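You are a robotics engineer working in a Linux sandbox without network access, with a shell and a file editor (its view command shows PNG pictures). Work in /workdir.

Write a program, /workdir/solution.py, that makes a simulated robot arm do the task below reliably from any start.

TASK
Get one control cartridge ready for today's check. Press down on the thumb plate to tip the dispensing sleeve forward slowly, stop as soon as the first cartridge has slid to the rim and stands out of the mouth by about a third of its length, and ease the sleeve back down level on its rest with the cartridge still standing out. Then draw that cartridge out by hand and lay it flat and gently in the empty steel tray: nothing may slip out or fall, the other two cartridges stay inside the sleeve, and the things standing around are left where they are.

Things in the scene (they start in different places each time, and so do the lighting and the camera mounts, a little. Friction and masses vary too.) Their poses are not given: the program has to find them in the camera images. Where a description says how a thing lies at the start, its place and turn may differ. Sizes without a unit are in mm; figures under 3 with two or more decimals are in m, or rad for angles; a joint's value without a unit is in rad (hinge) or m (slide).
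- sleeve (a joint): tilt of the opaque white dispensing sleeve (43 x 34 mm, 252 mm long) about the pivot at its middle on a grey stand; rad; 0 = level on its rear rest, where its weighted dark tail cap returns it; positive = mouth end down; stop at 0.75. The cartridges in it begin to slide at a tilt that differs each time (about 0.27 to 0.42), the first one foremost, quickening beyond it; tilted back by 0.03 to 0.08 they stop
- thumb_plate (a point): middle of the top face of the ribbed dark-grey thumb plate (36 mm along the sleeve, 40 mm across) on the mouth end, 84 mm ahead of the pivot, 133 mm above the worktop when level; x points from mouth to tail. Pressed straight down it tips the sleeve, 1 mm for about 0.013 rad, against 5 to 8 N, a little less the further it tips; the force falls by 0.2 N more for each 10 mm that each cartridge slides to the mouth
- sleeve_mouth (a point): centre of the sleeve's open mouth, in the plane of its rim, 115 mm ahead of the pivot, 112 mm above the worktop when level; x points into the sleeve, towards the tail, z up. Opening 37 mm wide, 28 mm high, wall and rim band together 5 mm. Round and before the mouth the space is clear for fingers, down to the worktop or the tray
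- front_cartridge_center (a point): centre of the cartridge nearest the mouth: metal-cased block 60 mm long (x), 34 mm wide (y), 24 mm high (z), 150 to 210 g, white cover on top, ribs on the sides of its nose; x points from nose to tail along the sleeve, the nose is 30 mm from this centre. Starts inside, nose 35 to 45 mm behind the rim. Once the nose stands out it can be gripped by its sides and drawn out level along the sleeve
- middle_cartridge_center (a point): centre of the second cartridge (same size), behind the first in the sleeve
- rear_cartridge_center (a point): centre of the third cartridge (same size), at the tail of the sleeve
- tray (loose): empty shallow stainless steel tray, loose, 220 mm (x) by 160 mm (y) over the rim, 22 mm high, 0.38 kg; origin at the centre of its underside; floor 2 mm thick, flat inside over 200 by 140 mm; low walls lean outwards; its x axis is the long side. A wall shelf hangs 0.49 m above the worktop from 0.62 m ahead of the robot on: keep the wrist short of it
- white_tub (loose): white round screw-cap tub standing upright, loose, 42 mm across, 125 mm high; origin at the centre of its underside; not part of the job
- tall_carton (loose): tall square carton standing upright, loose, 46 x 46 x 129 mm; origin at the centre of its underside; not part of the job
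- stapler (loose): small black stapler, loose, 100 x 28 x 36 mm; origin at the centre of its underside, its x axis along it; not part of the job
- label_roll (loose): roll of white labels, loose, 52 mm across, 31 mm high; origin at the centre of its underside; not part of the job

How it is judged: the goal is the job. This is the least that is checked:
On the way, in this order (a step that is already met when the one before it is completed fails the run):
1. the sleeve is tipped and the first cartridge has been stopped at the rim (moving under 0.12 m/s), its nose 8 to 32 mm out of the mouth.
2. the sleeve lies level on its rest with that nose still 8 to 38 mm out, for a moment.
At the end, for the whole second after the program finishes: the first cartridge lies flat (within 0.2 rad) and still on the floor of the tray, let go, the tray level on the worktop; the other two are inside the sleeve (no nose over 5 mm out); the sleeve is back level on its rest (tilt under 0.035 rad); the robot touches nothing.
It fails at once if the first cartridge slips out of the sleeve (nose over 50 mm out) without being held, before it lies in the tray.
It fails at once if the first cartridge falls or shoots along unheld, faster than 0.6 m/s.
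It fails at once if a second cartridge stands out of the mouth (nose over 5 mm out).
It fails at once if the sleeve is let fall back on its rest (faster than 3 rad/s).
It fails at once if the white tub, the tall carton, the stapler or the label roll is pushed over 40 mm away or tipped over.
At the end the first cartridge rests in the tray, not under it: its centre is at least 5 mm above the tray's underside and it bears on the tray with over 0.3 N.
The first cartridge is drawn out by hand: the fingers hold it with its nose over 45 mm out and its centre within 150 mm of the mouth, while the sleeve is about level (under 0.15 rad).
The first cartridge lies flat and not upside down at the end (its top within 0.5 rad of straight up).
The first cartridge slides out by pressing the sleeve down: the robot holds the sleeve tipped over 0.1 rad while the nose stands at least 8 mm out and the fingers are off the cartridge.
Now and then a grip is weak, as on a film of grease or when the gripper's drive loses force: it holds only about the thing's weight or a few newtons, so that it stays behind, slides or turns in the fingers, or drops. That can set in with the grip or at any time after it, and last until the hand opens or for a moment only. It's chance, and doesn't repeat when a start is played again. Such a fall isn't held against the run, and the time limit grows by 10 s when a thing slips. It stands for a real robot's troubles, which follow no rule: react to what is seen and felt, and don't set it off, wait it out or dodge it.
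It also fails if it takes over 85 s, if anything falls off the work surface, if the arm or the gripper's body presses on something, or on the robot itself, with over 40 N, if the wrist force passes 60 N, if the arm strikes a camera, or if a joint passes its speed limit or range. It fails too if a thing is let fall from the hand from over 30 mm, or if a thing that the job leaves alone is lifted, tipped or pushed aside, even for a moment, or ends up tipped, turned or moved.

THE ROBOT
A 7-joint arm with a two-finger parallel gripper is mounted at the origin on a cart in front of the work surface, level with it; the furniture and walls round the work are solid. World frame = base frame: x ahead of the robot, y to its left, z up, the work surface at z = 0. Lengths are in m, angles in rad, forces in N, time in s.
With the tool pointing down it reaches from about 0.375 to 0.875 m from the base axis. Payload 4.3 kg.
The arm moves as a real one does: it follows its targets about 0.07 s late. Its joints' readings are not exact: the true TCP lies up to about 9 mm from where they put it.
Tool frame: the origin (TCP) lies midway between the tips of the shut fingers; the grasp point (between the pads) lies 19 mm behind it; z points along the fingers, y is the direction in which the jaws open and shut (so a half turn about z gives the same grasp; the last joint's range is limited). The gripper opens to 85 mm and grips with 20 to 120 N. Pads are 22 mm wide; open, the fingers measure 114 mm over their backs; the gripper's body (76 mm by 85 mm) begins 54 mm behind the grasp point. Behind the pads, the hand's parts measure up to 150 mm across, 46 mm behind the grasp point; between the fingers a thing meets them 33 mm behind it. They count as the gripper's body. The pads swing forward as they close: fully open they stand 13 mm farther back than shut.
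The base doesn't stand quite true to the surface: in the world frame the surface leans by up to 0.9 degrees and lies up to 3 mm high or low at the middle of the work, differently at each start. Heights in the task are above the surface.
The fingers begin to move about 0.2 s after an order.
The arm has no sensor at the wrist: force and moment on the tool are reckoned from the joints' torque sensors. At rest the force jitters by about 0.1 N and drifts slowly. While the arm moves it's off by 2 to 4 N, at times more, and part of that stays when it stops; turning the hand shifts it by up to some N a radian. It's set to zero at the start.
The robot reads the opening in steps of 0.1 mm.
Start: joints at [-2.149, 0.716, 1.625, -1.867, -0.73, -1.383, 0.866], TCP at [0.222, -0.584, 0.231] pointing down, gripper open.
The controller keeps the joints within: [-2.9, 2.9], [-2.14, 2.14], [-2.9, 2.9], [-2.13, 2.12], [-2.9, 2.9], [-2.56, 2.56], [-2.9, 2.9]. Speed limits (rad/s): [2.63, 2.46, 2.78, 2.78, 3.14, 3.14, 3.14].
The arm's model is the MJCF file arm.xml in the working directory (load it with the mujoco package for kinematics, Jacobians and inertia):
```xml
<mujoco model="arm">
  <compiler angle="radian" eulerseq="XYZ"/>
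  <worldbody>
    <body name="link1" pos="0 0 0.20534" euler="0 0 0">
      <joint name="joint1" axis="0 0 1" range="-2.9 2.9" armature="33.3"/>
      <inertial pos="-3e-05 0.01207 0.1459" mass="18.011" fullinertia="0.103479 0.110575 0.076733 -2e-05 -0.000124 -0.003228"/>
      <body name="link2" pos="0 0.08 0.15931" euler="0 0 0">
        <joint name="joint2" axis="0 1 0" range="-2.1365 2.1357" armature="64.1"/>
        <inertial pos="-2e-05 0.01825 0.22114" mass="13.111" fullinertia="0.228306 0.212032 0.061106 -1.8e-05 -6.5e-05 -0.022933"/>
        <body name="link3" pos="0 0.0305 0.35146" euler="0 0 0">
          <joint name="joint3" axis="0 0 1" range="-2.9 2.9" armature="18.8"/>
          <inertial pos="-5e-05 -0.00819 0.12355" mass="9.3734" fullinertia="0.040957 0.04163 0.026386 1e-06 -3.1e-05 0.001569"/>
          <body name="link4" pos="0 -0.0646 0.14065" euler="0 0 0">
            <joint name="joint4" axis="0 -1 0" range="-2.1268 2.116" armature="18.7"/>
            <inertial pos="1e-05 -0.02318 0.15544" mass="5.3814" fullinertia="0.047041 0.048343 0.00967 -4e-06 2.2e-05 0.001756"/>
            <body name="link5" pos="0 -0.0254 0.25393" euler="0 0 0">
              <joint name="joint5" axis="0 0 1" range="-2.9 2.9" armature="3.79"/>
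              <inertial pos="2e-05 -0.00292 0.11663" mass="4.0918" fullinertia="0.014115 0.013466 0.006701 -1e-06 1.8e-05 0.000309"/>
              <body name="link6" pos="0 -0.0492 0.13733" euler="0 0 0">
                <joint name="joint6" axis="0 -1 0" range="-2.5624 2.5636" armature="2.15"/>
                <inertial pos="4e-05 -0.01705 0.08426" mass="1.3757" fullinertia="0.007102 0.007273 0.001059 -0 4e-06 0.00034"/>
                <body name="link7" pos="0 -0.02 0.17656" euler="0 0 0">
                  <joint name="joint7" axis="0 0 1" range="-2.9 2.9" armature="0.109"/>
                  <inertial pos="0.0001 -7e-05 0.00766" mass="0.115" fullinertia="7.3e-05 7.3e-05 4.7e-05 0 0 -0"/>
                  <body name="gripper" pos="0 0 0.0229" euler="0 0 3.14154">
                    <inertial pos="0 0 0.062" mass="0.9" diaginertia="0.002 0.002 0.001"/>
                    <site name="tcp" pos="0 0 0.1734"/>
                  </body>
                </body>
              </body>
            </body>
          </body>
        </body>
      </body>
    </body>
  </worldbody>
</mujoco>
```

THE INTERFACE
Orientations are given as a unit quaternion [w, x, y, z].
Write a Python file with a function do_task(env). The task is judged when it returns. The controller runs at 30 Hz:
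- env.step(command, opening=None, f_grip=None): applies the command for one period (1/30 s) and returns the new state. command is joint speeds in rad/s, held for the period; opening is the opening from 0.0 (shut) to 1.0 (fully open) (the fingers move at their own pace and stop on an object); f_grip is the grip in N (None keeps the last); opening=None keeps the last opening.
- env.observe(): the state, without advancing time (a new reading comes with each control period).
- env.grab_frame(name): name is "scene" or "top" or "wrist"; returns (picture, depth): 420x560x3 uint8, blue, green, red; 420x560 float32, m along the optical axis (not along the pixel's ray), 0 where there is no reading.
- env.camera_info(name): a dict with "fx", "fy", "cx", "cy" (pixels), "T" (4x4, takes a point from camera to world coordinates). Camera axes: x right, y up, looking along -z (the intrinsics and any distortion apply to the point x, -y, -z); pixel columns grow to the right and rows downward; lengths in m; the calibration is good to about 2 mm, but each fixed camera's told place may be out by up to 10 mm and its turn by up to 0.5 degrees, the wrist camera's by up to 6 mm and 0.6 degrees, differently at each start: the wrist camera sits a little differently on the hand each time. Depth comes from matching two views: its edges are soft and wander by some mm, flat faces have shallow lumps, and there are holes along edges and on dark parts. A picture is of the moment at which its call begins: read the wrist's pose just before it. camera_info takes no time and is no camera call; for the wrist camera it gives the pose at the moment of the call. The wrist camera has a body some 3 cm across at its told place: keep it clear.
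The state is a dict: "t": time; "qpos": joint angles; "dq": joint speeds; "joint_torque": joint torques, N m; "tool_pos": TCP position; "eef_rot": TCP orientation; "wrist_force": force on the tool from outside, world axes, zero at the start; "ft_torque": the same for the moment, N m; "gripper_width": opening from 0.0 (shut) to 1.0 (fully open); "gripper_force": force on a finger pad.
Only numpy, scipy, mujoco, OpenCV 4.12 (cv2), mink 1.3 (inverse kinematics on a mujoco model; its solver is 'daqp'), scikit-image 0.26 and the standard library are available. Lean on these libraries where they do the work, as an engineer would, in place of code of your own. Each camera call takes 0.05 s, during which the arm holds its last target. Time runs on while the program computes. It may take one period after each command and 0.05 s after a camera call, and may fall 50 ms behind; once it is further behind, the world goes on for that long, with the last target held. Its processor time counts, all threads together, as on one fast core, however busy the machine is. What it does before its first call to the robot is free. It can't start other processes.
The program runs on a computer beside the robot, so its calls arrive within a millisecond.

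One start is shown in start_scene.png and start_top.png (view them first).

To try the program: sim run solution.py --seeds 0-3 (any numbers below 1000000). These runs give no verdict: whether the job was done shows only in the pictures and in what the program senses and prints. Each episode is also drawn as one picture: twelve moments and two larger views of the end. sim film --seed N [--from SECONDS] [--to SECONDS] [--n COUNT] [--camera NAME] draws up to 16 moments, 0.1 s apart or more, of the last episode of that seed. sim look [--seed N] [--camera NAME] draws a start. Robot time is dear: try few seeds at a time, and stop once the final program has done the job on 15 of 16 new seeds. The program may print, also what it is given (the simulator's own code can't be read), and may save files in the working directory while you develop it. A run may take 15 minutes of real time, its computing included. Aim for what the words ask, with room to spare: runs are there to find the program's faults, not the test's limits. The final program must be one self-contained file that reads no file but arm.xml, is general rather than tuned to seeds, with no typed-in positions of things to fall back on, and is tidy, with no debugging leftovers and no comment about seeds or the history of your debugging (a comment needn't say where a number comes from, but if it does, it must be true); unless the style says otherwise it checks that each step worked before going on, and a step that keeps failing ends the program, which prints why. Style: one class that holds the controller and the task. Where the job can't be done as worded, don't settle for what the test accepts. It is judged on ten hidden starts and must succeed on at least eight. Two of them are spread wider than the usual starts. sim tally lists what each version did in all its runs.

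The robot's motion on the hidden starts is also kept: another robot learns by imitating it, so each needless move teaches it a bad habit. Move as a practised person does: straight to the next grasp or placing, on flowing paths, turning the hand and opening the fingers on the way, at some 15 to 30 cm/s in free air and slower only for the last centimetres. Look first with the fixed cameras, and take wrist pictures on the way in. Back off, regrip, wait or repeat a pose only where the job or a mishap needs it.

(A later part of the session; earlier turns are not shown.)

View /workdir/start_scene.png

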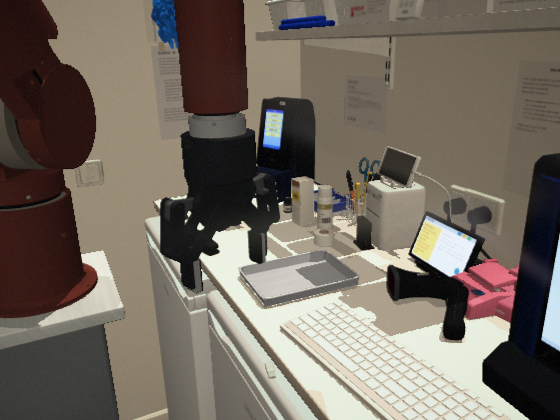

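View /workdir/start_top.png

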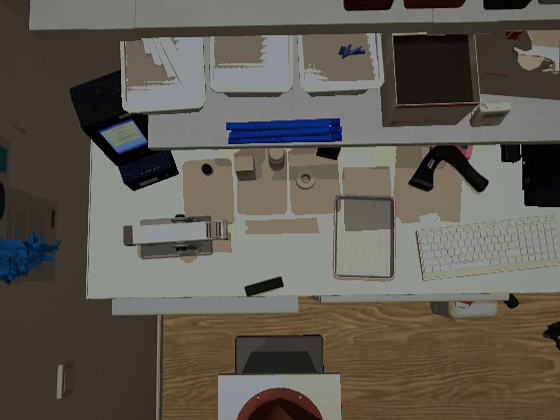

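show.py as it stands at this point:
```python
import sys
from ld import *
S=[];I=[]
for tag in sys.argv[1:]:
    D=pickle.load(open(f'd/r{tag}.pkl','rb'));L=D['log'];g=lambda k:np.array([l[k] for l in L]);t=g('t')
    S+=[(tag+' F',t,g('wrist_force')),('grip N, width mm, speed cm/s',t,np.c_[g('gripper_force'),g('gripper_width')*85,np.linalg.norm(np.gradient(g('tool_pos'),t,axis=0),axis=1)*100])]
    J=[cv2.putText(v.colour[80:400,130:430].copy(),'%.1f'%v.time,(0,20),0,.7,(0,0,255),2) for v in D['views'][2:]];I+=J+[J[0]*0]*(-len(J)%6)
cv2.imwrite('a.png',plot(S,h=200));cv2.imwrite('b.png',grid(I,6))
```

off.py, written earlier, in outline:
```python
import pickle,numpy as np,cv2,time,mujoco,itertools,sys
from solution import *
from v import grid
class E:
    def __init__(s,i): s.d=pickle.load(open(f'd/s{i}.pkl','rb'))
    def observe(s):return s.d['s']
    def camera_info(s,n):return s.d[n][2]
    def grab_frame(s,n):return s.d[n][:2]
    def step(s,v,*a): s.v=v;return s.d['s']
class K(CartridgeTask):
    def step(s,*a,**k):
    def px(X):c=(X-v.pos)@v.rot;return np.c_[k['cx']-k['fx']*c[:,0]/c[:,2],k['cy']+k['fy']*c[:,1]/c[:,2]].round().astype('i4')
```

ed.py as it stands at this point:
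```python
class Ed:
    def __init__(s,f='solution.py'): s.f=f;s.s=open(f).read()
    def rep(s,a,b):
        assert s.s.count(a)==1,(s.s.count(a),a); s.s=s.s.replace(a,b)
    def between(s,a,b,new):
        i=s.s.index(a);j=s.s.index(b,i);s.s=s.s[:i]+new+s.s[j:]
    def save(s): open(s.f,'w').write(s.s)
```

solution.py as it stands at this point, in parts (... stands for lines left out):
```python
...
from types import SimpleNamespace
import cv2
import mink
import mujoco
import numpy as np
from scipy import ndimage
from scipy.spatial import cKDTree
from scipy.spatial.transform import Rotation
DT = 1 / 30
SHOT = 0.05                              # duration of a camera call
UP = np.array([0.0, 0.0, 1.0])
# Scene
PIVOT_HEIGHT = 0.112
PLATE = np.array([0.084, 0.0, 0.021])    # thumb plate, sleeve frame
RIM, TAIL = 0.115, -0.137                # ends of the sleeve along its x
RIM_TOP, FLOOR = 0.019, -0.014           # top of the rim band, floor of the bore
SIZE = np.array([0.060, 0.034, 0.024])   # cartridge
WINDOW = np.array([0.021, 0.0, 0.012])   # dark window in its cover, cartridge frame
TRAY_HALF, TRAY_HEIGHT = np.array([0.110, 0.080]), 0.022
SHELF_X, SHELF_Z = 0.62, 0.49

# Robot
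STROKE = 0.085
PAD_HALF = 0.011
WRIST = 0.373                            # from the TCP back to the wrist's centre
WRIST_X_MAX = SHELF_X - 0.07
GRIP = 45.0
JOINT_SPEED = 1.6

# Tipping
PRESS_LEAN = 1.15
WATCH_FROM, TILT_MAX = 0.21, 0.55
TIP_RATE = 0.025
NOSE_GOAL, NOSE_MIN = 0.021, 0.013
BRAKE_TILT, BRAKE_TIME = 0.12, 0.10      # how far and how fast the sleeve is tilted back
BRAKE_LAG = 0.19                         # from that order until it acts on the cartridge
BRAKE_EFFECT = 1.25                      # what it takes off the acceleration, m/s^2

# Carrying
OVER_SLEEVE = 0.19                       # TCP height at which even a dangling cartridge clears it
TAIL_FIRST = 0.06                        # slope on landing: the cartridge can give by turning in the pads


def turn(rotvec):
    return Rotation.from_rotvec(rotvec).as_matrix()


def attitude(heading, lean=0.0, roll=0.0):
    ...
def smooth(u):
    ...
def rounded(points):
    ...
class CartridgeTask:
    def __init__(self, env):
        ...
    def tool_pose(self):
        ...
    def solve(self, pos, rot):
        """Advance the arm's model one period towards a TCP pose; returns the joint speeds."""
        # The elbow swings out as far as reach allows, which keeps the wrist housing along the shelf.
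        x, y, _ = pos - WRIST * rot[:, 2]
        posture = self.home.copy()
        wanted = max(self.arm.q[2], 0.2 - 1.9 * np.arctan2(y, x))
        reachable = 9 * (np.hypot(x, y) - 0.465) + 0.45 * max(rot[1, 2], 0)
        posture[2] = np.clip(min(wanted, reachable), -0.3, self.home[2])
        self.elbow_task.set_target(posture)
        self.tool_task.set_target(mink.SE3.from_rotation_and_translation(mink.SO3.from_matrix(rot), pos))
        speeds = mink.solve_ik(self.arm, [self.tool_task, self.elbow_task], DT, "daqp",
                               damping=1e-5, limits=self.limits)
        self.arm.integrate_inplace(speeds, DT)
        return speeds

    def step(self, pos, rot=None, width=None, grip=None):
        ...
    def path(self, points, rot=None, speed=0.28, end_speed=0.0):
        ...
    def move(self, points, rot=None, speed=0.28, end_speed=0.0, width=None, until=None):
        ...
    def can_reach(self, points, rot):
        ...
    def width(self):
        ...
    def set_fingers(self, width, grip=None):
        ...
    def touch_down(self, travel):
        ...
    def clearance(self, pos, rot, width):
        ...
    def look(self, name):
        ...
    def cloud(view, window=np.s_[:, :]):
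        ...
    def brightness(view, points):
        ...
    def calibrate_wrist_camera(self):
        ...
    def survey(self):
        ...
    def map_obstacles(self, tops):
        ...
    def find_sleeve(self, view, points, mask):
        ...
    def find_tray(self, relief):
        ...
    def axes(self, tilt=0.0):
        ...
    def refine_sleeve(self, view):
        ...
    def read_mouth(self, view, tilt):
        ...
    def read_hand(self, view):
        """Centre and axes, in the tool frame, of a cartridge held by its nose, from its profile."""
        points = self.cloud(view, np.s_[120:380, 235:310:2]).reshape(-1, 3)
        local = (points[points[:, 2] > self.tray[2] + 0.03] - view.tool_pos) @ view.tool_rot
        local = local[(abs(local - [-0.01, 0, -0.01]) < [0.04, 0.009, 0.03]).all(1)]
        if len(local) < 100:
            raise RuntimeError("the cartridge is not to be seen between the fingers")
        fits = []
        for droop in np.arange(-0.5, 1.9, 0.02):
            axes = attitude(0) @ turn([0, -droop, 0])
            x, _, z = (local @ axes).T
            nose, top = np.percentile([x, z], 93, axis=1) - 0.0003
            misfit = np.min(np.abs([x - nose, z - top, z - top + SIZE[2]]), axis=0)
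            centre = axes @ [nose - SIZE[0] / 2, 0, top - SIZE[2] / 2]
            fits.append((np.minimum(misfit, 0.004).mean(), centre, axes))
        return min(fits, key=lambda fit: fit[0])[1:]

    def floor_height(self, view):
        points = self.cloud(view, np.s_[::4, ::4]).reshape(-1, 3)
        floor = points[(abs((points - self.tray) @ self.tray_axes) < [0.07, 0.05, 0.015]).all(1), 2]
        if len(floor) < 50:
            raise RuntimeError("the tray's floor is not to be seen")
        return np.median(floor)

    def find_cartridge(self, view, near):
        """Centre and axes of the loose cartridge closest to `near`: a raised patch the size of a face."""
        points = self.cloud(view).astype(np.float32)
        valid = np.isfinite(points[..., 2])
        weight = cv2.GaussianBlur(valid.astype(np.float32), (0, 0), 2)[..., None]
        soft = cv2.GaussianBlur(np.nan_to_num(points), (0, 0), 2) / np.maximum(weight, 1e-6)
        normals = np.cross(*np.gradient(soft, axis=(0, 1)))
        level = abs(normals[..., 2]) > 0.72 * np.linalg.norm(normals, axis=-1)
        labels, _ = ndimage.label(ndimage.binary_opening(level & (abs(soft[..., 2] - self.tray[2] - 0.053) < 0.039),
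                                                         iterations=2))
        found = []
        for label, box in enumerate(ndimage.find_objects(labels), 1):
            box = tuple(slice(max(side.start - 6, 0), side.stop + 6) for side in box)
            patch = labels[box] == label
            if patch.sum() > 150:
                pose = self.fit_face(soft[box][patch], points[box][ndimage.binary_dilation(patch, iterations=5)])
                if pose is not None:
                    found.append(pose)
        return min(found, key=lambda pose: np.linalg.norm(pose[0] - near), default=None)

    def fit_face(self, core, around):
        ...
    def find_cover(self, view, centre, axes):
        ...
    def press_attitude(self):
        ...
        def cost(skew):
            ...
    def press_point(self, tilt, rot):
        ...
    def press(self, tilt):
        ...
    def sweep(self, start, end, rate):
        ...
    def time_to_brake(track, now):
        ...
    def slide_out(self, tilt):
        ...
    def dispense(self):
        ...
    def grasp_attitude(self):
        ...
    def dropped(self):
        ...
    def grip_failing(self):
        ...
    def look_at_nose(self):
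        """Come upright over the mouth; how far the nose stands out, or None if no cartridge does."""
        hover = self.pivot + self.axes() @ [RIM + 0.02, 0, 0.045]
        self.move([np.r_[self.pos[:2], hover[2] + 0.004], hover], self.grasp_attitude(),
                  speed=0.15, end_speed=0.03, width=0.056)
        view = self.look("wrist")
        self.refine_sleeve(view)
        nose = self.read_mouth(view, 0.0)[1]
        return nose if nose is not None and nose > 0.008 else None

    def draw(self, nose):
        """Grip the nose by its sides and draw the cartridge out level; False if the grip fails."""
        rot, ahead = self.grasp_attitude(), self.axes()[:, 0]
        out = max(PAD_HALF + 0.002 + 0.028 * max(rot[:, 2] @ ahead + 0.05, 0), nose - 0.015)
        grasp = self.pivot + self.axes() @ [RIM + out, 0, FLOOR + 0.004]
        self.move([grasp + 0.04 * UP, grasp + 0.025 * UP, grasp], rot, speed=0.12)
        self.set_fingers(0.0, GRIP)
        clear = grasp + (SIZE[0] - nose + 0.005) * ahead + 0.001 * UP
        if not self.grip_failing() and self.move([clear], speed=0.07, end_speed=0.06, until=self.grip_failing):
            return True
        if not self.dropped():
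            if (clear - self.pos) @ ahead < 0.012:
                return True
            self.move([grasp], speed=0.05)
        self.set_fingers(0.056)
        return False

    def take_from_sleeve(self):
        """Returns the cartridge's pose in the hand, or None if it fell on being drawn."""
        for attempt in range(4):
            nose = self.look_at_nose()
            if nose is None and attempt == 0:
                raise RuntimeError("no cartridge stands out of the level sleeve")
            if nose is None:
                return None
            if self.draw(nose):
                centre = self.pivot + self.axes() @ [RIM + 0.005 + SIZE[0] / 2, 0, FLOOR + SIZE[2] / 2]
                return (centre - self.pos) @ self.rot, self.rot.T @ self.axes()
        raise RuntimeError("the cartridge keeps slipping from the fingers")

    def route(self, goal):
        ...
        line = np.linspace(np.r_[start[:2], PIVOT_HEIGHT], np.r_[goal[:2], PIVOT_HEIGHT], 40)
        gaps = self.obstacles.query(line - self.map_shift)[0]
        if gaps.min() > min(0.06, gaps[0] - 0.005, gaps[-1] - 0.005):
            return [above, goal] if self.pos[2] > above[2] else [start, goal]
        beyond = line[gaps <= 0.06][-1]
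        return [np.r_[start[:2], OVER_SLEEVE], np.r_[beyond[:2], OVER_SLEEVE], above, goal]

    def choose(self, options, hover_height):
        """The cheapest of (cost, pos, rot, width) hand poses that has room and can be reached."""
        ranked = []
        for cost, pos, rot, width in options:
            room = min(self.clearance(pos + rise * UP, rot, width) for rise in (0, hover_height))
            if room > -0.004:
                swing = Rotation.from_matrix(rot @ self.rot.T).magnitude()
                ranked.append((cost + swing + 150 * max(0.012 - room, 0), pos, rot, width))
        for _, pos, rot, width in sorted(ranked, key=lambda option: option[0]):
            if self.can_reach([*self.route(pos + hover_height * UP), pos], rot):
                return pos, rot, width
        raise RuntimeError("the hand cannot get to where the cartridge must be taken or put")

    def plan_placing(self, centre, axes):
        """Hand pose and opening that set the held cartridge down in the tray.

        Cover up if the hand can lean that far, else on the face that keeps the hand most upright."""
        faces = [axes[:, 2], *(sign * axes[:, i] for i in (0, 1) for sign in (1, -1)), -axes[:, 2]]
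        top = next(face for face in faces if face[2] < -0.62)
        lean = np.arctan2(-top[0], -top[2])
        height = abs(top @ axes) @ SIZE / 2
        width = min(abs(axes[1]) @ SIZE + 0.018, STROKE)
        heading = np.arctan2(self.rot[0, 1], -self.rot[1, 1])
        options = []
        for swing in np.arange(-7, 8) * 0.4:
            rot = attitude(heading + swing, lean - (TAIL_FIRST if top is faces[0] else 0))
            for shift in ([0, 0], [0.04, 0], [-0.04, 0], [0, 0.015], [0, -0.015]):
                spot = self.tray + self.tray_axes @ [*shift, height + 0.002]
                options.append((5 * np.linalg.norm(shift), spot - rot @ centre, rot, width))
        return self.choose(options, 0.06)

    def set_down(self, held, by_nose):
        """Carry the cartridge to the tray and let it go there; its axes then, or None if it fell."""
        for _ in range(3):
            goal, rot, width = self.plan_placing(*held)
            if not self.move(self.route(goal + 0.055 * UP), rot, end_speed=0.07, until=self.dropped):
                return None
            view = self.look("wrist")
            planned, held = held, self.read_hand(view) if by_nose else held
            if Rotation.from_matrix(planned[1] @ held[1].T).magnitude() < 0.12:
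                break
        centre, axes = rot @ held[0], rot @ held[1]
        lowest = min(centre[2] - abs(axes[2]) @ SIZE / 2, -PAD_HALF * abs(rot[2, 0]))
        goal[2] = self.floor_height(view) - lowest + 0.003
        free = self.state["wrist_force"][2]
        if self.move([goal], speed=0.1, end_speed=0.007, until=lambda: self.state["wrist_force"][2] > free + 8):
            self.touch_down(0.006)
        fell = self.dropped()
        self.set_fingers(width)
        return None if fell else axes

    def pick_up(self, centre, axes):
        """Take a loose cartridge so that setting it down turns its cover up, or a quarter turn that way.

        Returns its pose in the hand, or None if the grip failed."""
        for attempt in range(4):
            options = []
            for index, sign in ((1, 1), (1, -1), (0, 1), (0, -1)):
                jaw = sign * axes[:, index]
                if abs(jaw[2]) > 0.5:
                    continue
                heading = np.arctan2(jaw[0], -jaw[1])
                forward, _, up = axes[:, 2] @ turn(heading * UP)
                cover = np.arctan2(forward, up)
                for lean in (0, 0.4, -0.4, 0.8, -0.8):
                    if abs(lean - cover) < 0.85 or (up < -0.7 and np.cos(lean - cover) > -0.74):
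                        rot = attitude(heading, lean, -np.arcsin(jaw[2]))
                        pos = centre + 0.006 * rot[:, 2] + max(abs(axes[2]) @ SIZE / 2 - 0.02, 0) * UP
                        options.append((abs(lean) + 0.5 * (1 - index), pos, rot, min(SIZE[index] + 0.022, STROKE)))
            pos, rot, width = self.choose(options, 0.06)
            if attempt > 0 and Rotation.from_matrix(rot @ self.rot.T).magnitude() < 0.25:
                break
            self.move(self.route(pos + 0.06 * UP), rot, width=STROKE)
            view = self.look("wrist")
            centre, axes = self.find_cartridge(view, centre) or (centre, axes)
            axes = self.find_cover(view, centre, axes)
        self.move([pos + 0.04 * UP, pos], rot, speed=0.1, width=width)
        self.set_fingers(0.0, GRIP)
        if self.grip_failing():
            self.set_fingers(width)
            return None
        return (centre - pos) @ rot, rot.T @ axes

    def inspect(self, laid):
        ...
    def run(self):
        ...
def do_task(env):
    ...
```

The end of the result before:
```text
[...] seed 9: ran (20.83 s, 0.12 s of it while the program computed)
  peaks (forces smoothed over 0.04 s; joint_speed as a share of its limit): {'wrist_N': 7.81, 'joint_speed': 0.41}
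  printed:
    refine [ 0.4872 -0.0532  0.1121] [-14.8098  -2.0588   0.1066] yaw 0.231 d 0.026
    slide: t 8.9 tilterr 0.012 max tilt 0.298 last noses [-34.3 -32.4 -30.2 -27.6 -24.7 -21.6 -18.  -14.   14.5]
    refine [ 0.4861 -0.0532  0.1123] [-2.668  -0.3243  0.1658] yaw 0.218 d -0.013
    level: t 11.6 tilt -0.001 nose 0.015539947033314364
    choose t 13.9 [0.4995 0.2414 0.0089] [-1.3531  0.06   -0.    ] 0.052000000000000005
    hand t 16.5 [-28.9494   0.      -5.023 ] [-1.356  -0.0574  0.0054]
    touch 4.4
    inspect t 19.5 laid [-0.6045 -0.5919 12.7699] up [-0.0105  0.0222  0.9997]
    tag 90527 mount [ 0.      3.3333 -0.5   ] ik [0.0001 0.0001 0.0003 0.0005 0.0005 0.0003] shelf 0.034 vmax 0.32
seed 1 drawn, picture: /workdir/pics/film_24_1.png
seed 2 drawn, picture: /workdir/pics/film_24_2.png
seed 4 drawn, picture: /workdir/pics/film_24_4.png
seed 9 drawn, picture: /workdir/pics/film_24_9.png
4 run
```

```bash
cd /workdir; cat > fit.py <<'E'
import pickle,numpy as np,sys
from scipy.optimize import brentq
for tag in sys.argv[1:]:
    D=pickle.load(open(f'd/r{tag}.pkl','rb'));T=np.array(D['track']);i=np.flatnonzero(np.diff(T[:,0])>.3)[0];now=T[i,0]+.05;a,v,x=np.polyfit(T[i-6:i+1,0]-now,T[i-6:i+1,2],2)*[2,1,1]
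    L=np.array([[l['t']-now,l['cmd'][2],l['tool_pos'][2]] for l in D['log']]);z0=L[L[:,0]<0][-1,1];L=L[(L[:,0]>0)&(L[:,0]<.5)]
    w=np.interp(.0048,L[:,1]-z0,L[:,0])-.05;end=(T[i+1,2]+T[i+2,2])/2
    f=lambda T:x+v*(T+w)+a*(T+w)**2/2+(v+a*(T+w))**2/2/(1.25-a)-end
    print(tag,np.round([a,v,x,w,end,brentq(f,0,.4),np.interp(.004,L[:,2]-L[0,2],L[:,0])-w,L[-1,2]-L[0,2]],4))
E
python fit.py 32505 18297 11625 90527; python show.py 32505 18297 11625 90527
```

View /workdir/a.png

```text
32505 [ 0.1171  0.0861 -0.0052  0.0163  0.0186  0.1747  0.1782  0.0104]
18297 [ 0.1448  0.0938 -0.0113  0.0348  0.0165  0.1599  0.1857  0.0085]
11625 [ 0.1311  0.0917 -0.0085  0.0244  0.0137  0.137   0.1496  0.0111]
90527 [ 0.1323  0.0877 -0.0098  0.0423  0.015   0.1485  0.1594  0.0112]
```

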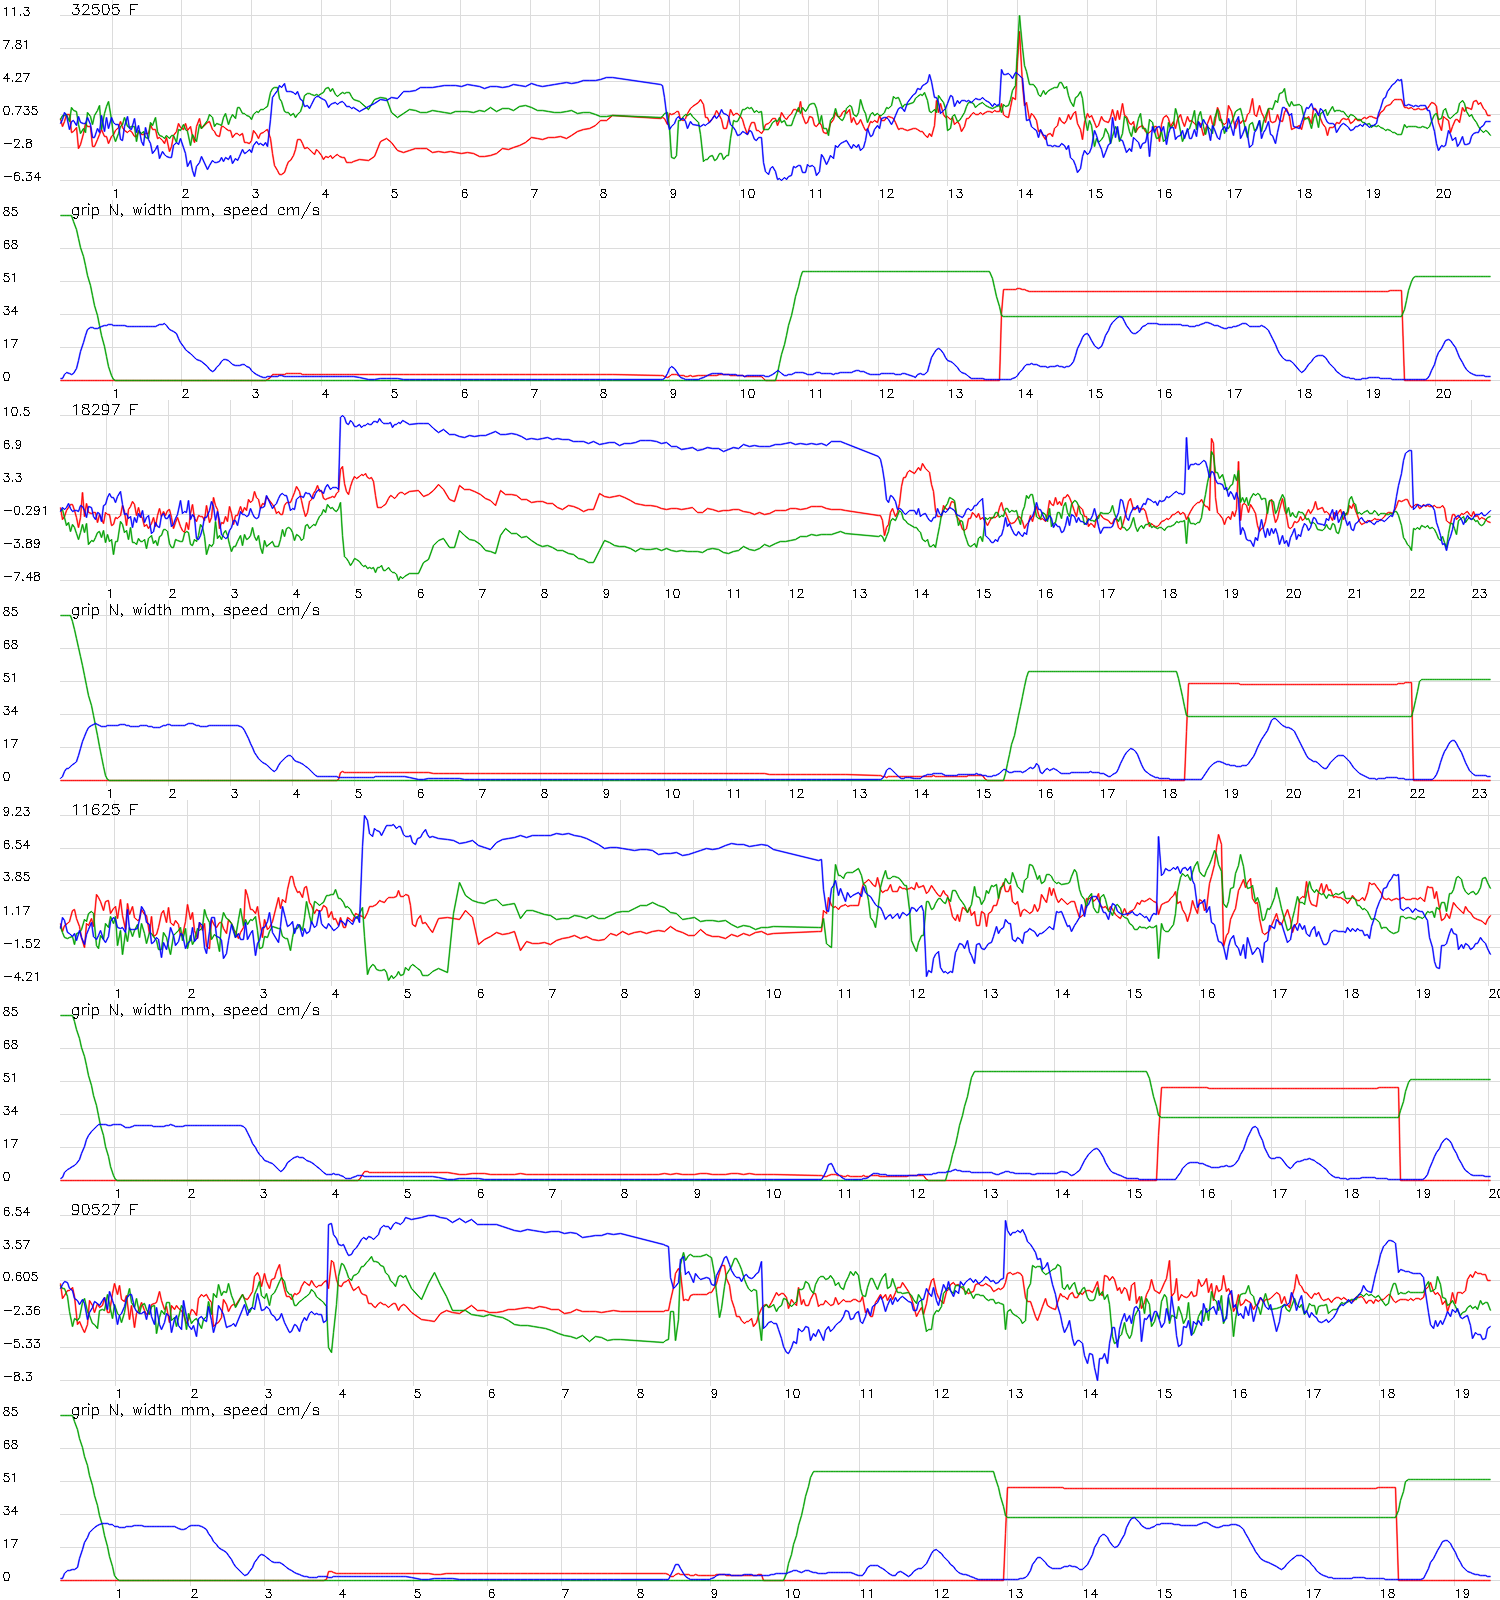

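```bash
cd /workdir; cat > lat.py <<'E'
from off import *
np.set_printoptions(precision=1)
for tag in sys.argv[1:]:
    D=pickle.load(open(f'd/r{tag}.pkl','rb'));L=D['log'];g=lambda k:np.array([l[k] for l in L]);A=turn(D['heading']*UP);i=np.argmax(g('gripper_force')>20)
    print(tag,'lat err',((g('tool_pos')-D['pivot'])@A)[i-2:i+32:2,1]*1e3);print('   F',(g('wrist_force')@A)[i-2:i+32:2,1]);print('   z',((g('tool_pos')-D['pivot'])@A)[i-2:i+32:2,2]*1e3)
    P=((g('tool_pos')-D['pivot'])@A)[i-36:i:3]*1e3;print('   desc out',P[:,0]-115,'z',P[:,2])
    v=D['views'][6];P=(K.cloud(v).reshape(-1,3)-v.tool_pos)@v.tool_rot;k=(abs(P[:,0]+.027)<.008)&(abs(P[:,2]+.019)<.008)&(abs(P[:,1])<.022);print('   held y',np.percentile(P[k,1],[2,98])*1e3)
print(g('t')[:12]*100,np.linalg.norm(np.diff(g('cmd')[:13],axis=0),axis=1)*3e3,np.linalg.norm(np.diff(g('tool_pos')[:13],axis=0),axis=1)*3e3,np.diff(g('qc')[:6],axis=0)*300)
E
python lat.py 32505 18297 11625 90527
```

```text
32505 lat err [ 0.2  0.2  0.2  0.2 -0.3 -0.8 -0.5 -0.3  0.4  1.5  2.   2.2  2.2  2.1  1.8  1.3  0.8]
   F [ 1.4  2.   0.9  2.1  3.3 12.4  3.3  1.2  1.7 -0.3 -0.7 -0.5 -0.6  0.5  1.1  1.   0.7]
   z [-9.7 -9.7 -9.7 -9.7 -9.7 -9.7 -9.3 -9.1 -9.  -8.9 -8.9 -9.  -8.8 -8.6 -8.3 -7.4 -4.6]
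   desc out [23.1 25.6 22.8 17.5 17.8 16.9 15.4 16.4 17.5 17.4 16.9 16.8] z [ 41.6  40.9  35.9  22.6   9.2  -0.   -6.5  -9.6 -10.   -9.6  -9.7  -9.7]
   held y [-16.   15.4]
18297 lat err [ 0.4  0.3  0.3  0.3  0.3  0.3 -0.1 -0.7 -0.6 -0.2  0.3  0.5 -0.  -1.1 -1.8 -2.6 -2.6]
   F [-0.  -0.7  0.1  0.9  1.   0.8  0.3  7.4  1.1 -0.6 -1.7 -0.8 -0.3 -0.1 -1.   0.7 -0.2]
   z [ -9.3  -9.4  -9.4  -9.5  -9.5  -9.6 -10.1 -10.6 -10.9 -10.8 -10.6 -10.5 -10.3 -10.2 -10.   -9.8  -9.4]
   desc out [16.2 18.2 15.9 14.  14.4 14.9 14.2 13.4 13.1 13.2 13.1 12.8] z [47.1 44.5 36.3 21.9  7.2 -2.1 -5.8 -7.1 -8.  -8.8 -9.2 -9.3]
   held y [-16.   15.4]
11625 lat err [ 0.4  0.4  0.3  0.3  0.3  0.4  0.6  1.1  1.5  1.5  0.6 -0.5 -0.8 -1.  -1.1 -1.6 -2.4]
   F [ 2.2  1.3  2.   2.2  2.7  1.8  1.2  0.3  2.   0.8  1.9  1.3  3.8  6.2  6.5 -0.7  0.5]
   z [-9.3 -9.4 -9.5 -9.5 -9.5 -9.5 -9.5 -9.5 -9.6 -9.6 -9.8 -9.8 -9.9 -9.9 -9.8 -9.6 -9.5]
   desc out [17.8 20.  17.9 13.7 12.1 12.2 12.9 13.3 13.2 13.  13.  13. ] z [44.9 42.4 35.7 22.7  7.8 -2.1 -6.  -7.1 -8.  -8.8 -9.1 -9.3]
   held y [-14.8  16.2]
90527 lat err [ 0.2  0.1  0.1  0.  -0.  -0.1  0.4 -0.  -0.6 -0.5 -0.2 -0.1 -0.1 -0.2 -0.2 -0.2 -0.1]
   F [-0.4 -0.4  0.9  0.7  0.6 -1.5 -1.1 -2.2 -1.8 -0.7 -1.4 -1.5 -0.1 -0.8 -0.6 -0.8 -0.5]
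   z [ -9.3  -9.4  -9.5  -9.6  -9.8 -10.3 -10.8 -10.8 -10.6 -10.3 -10.   -9.7  -9.5  -9.3  -9.1  -8.9  -8.6]
   desc out [20.7 21.5 18.2 13.3 12.5 11.1 11.1 12.7 13.7 13.6 13.4 13.3] z [45.6 42.3 33.5 20.   7.4 -1.  -5.6 -7.8 -8.8 -9.1 -9.2 -9.3]
   held y [-15.7  14.9]
[25.  28.3 31.7 35.  38.3 41.7 45.  48.3 51.7 55.  58.3 61.7] [ 2.3  4.8  6.9  8.8 10.7 12.7 14.6 16.6 18.5 20.5 22.4 24.4] [ 0.6  2.3  4.6  4.9  5.1  6.   5.6  8.7 13.6 17.8 20.7 23.4] [[ 2.9 -4.1 -6.8  1.3  4.   3.7 -3.9]
 [ 2.9 -3.1 -5.6  1.2  3.6  2.5 -2.8]
 [ 2.8 -2.3 -4.4  1.2  3.2  1.4 -1.8]
 [ 2.8 -1.5 -3.4  1.2  2.8  0.4 -0.9]
 [ 2.7 -0.8 -2.5  1.2  2.6 -0.4 -0.1]]
```

```bash
cd /workdir; python - <<'E'
from ed import Ed
e=Ed()
e.rep("BRAKE_LAG = 0.19 ","BRAKE_LAG = 0.16 ")
e.rep("9 * (np.hypot(x, y) - 0.465)","10.5 * (np.hypot(x, y) - 0.47)")
e.rep("PAD_HALF + 0.002 + 0.028","PAD_HALF + 0.003 + 0.028")
e.rep("""        if not self.grip_failing() and self.move([clear]""","""        gripped = abs(self.width() - SIZE[1]) < 0.005 and not self.grip_failing()
        if gripped and self.move([clear]""")
e.rep("        if not self.dropped():\n            if (clear","        if gripped and not self.dropped():\n            if (clear")
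e.save()
E
cat > inj.py <<'E'

Dev0=Dev
class Dev(Dev0):
    n=None;w=.029;hold=0
    def step(s,pos,rot=None,width=None,grip=None):
        if s.n is None and s.state['gripper_force']>30: s.n=0
        if s.n is not None:
            s.n+=1
            if MODE=='drop':
                if s.n==AT: width=.037
                if s.n==AT+8: width=0.
            if MODE=='droop' and s.n>=AT and s.hold<14:
                if s.state['gripper_force']<6 or s.hold: s.hold+=1
                width=W if s.hold<14 else 0.
                if s.n%4==0: print('inj',s.n,round(s.width()*1e3,1),round(s.state['gripper_force'],1))
                if s.n>AT+25: s.hold=14;width=0.
        super().step(pos,rot,width,grip)
    def slide_out(s,t):
        global NOSE_GOAL
        NOSE_GOAL=SHORT if not s.track else .021
        return super().slide_out(t)
E
inj(){ (cat solution.py devtail.py inj.py; echo "$2") > devi.py; sim run devi.py --seeds $1 | grep -v refine; }
inj 6 "MODE='drop';AT=32;SHORT=.008"; inj 7 "MODE='droop';AT=32;W=.0322;SHORT=.021"; inj 8 "MODE='drop';AT=3;SHORT=.021"
```

```text
seed 6: ran (32.69 s, 0.12 s of it while the program computed)
  peaks (forces smoothed over 0.04 s; joint_speed as a share of its limit): {'wrist_N': 13.47, 'joint_speed': 0.4}
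  printed:
    slide: t 13.4 tilterr 0.002 max tilt 0.388 last noses [-34.4 -33.  -31.3 -29.2 -26.8 -23.9 -20.6 -17.1   3.9]
    slide: t 17.1 tilterr -0.007 max tilt 0.387 last noses [ 3.5  3.6  3.7  4.1  5.2  6.1  7.3  8.9 18.3]
    level: t 20.1 tilt 0.002 nose 0.019226149040525817
    choose t 22.3 [ 0.4953 -0.1736  0.0116] [-1.5179  0.06    0.    ] 0.05199999999999999
    inspect t 24.7 FELL [  2.9471 111.0097  22.836 ] up [-0.2962  0.1748  0.939 ]
    choose t 24.7 [ 0.5152 -0.04    0.0231] [-1.2321  0.     -0.1757] 0.056
    choose t 26.1 [ 0.5167 -0.0428  0.0238] [-1.2565  0.     -0.172 ] 0.056
    choose t 27.7 [ 0.4933 -0.1479  0.0139] [-1.2565  0.2337 -0.    ] 0.05200000008110284
    touch 2.6
    inspect t 31.3 laid [-0.1664 -0.0483 14.5816] up [0.0153 0.012  0.9998]
    tag 58579 mount [ 0.      2.6667 -3.3333] ik [0.0005 0.0014 0.0004 0.0544 0.0199 0.0003] shelf 0.024 vmax 0.30
seed 6 drawn, picture: /workdir/pics/film_25_6.png
1 run
seed 7: ran (24.86 s, 0.11 s of it while the program computed)
  peaks (forces smoothed over 0.04 s; joint_speed as a share of its limit): {'wrist_N': 8.4, 'joint_speed': 0.54}
  printed:
    slide: t 12.5 tilterr 0.017 max tilt 0.395 last noses [-34.6 -32.6 -30.4 -27.7 -24.7 -21.3 -17.5 -13.3  17.1]
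    level: t 15.6 tilt 0.006 nose 0.017504097001996247
    choose t 17.8 [0.488  0.2662 0.0067] [-1.586  0.06   0.   ] 0.05200000000000002
    inj 32 32.6 48.7
    inj 36 32.6 48.7
    inj 40 32.6 48.7
    inj 44 32.6 48.7
    inj 48 32.6 48.7
    inj 52 32.6 48.7
    inj 56 32.6 48.7
    hand t 20.8 [-27.6946   0.      -4.7978] [-1.5869 -0.039  -0.0005]
    touch 3.0
    inspect t 23.5 laid [-0.0274  0.5199 20.9967] up [ 0.0152 -0.0001  0.9999]
    tag 63138 mount [ 0.     -0.8333 -0.3333] ik [0.0002 0.0001 0.0004 0.0008 0.0004 0.0002] shelf 0.085 vmax 0.30
seed 7 drawn, picture: /workdir/pics/film_26_7.png
1 run
seed 8: ran (25.28 s, 0.12 s of it while the program computed)
  peaks (forces smoothed over 0.04 s; joint_speed as a share of its limit): {'wrist_N': 9.41, 'joint_speed': 0.48}
  printed:
    slide: t 13.2 tilterr 0.008 max tilt 0.384 last noses [-33.4 -31.2 -28.7 -25.8 -22.5 -18.9 -15.  -10.8  16.4]
    level: t 16.2 tilt 0.002 nose 0.017457407581534287
    DRAW FAILED 19.4167
    level: t 20.2 tilt 0.003 nose 0.002680972665705564
    Stopped: the cartridge is not to be found
    tag 7364 mount [-0.8333 -1.1667 -0.3333] ik [0.0001 0.0001 0.0003 0.0007 0.0002 0.0004] shelf 0.039 vmax 0.29
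seed 8 drawn, picture: /workdir/pics/film_27_8.png
1 run
```

```bash
cd /workdir; python fit.py 63138 7364; python - <<'E'
from ed import Ed
e=Ed()
e.rep("BRAKE_LAG = 0.16 ","BRAKE_LAG = 0.15 ")
e.between("        if gripped and not self.dropped():","        self.set_fingers(0.056)",'''        if gripped and not self.dropped():
            self.set_fingers(0.0)
        if gripped and not self.dropped():
            # Still between the pads: if it is half drawn, slide it back to where the sleeve carries it.
            safe = grasp + (SIZE[0] / 2 - 0.002 - nose) * ahead
            if (clear - self.pos) @ ahead < 0.012:
                return self.move([clear + 0.005 * ahead], speed=0.07, end_speed=0.06)
            if (self.pos - safe) @ ahead > 0:
                self.move([safe], speed=0.05, until=self.dropped)
''')
e.rep('''        nose = self.read_mouth(view, 0.0)[1]
        return nose if nose is not None and nose > 0.008 else None''','''        nose = self.read_mouth(view, 0.0)[1]
        return nose if nose is not None and nose > -0.015 else None''')
e.rep("or None if no cartridge does","or None if none is near the rim")
e.rep('''            if self.draw(nose):
''','''            if nose < NOSE_MIN - 0.002:
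                self.dispense()
            elif self.draw(nose):
''')
e.between("    def floor_height(","    def find_cartridge",'''    def refine_tray(self, view):
        """Take the tray's height from its floor in a wrist picture."""
        points = self.cloud(view, np.s_[::4, ::4]).reshape(-1, 3)
        floor = points[(abs((points - self.tray) @ self.tray_axes) < [0.08, 0.055, 0.025]).all(1), 2]
        if len(floor) < 50:
            raise RuntimeError("the tray's floor is not to be seen")
        self.tray[2] = np.median(floor) - TRAY_FLOOR

''')
e.rep("TRAY_HALF, TRAY_HEIGHT = np.array([0.110, 0.080]), 0.022","TRAY_HALF = np.array([0.110, 0.080])\nTRAY_HEIGHT, TRAY_FLOOR = 0.022, 0.002")
e.rep("height + 0.002]","height + TRAY_FLOOR]")
e.rep("self.floor_height(view) - lowest + 0.003","self.tray[2] + TRAY_FLOOR - lowest + 0.002")
e.rep("            planned, held =","            self.refine_tray(view)\n            planned, held =")
e.rep("> self.tray[2] + 0.03]","> self.tray[2] + TRAY_HEIGHT + 0.005]")
e.rep("goal + 0.055 * UP","goal + HOVER * UP"); e.rep("pos + 0.06 * UP","pos + HOVER * UP")
e.s=e.s.replace("options, 0.06)","options)").replace("options, hover_height)","options)").replace("hover_height","HOVER")
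e.rep("TAIL_FIRST = ","HOVER = 0.06                             # height of the last look before taking or putting\nTAIL_FIRST = ")
e.between("        labels, _ = ndimage.label(ndimage.binary_opening","        found = []",'''        z = soft[..., 2]
        height = z - np.median(z[valid & (abs(z - self.tray[2]) < 0.025)])
        labels, _ = ndimage.label(ndimage.binary_opening(level & (height > 0.012) & (height < 0.092), iterations=2))
''')
e.save()
E
inj(){ (cat solution.py devtail.py inj.py; echo "$2") > devi.py; sim run devi.py --seeds $1 | grep -v refine; }
inj 7 "MODE='droop';AT=32;W=.0338;SHORT=.021"; inj 8 "MODE='drop';AT=3;SHORT=.021"; inj 11 "MODE='drop';AT=75;SHORT=.021"
```

```text
63138 [ 0.1541  0.0953 -0.0087  0.0406  0.0173  0.1356  0.162   0.0114]
7364 [ 0.1364  0.0956 -0.0061  0.0267  0.0169  0.1321  0.1547  0.0105]
seed 7: ran (22.92 s, 0.12 s of it while the program computed)
  peaks (forces smoothed over 0.04 s; joint_speed as a share of its limit): {'wrist_N': 7.55, 'joint_speed': 0.54}
  printed:
    slide: t 12.5 tilterr 0.017 max tilt 0.395 last noses [-34.2 -32.3 -30.  -27.1 -24.  -20.5 -16.5 -12.1  18.9]
    level: t 15.5 tilt 0.006 nose 0.019498838130404747
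    choose t 17.7 [0.4888 0.2682 0.0066] [-1.5968  0.06    0.    ] 0.052000000000000005
    inj 32 32.6 48.7
    inj 36 32.6 48.7
    inj 40 33.9 5.0
    inj 44 33.7 0.0
    inj 48 33.7 0.0
    inj 52 33.7 0.0
    inspect t 21.6 FELL [-120.5499 -565.8151   14.3771] up [-0.0321  0.9994  0.0103]
    Stopped: the hand cannot get to where the cartridge must be taken or put
    tag 63138 mount [ 0.     -0.8333 -0.3333] ik [0.0002 0.0001 0.0004 0.0008 0.0004 0.0002] shelf 0.080 vmax 0.30
seed 7 drawn, picture: /workdir/pics/film_28_7.png
1 run
seed 8: ran (27.89 s, 0.12 s of it while the program computed)
  peaks (forces smoothed over 0.04 s; joint_speed as a share of its limit): {'wrist_N': 10.28, 'joint_speed': 0.47}
  printed:
    slide: t 13.3 tilterr 0.007 max tilt 0.385 last noses [-30.9 -28.4 -25.6 -22.6 -19.3 -15.6 -11.7  -7.4  18.2]
    level: t 16.3 tilt 0.002 nose 0.019293160753691876
    DRAW FAILED 19.2917
    level: t 20.1 tilt 0.002 nose 0.02119115384558469
    choose t 22.2 [ 0.4941 -0.1657  0.0094] [-1.3692  0.06    0.    ] 0.052000000000000005
    hand t 23.3 [-22.0149   0.      -0.7392] [-1.3712 -0.1834  0.0014]
    choose t 23.3 [ 0.4937 -0.164   0.0105] [-1.3692  0.18    0.    ] 0.052000000000000005
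    hand t 23.7 [-21.8282   0.      -0.7336] [-1.3675 -0.0785 -0.0086]
    touch 3.0
    inspect t 26.5 laid [ 0.0277 -1.5314 14.0262] up [-0.0082 -0.012   0.9999]
    tag 7364 mount [-0.8333 -1.1667 -0.3333] ik [0.0002 0.0002 0.0003 0.0086 0.0079 0.0004] shelf 0.039 vmax 0.29
seed 8 drawn, picture: /workdir/pics/film_29_8.png
1 run
seed 11: ran (20.55 s, 0.12 s of it while the program computed)
  peaks (forces smoothed over 0.04 s; joint_speed as a share of its limit): {'wrist_N': 8.17, 'joint_speed': 0.57}
  printed:
    slide: t 10.4 tilterr 0.015 max tilt 0.338 last noses [-26.3 -24.1 -21.6 -18.7 -15.7 -12.3  -8.6  -4.7  19.4]
    level: t 13.2 tilt 0.002 nose 0.019308010966731168
    choose t 15.5 [0.4908 0.1702 0.006 ] [-1.534  0.06   0.   ] 0.052000000000000005
    inspect t 19.2 FELL [  40.1685 -149.6352   15.6395] up [-0.0184  0.9996  0.0229]
    Stopped: the hand cannot get to where the cartridge must be taken or put
    tag 50933 mount [-4.8333  2.3333  3.    ] ik [0.0002 0.0001 0.0003 0.0007 0.0005 0.0003] shelf 0.082 vmax 0.30
seed 11 drawn, picture: /workdir/pics/film_30_11.png
1 run
```

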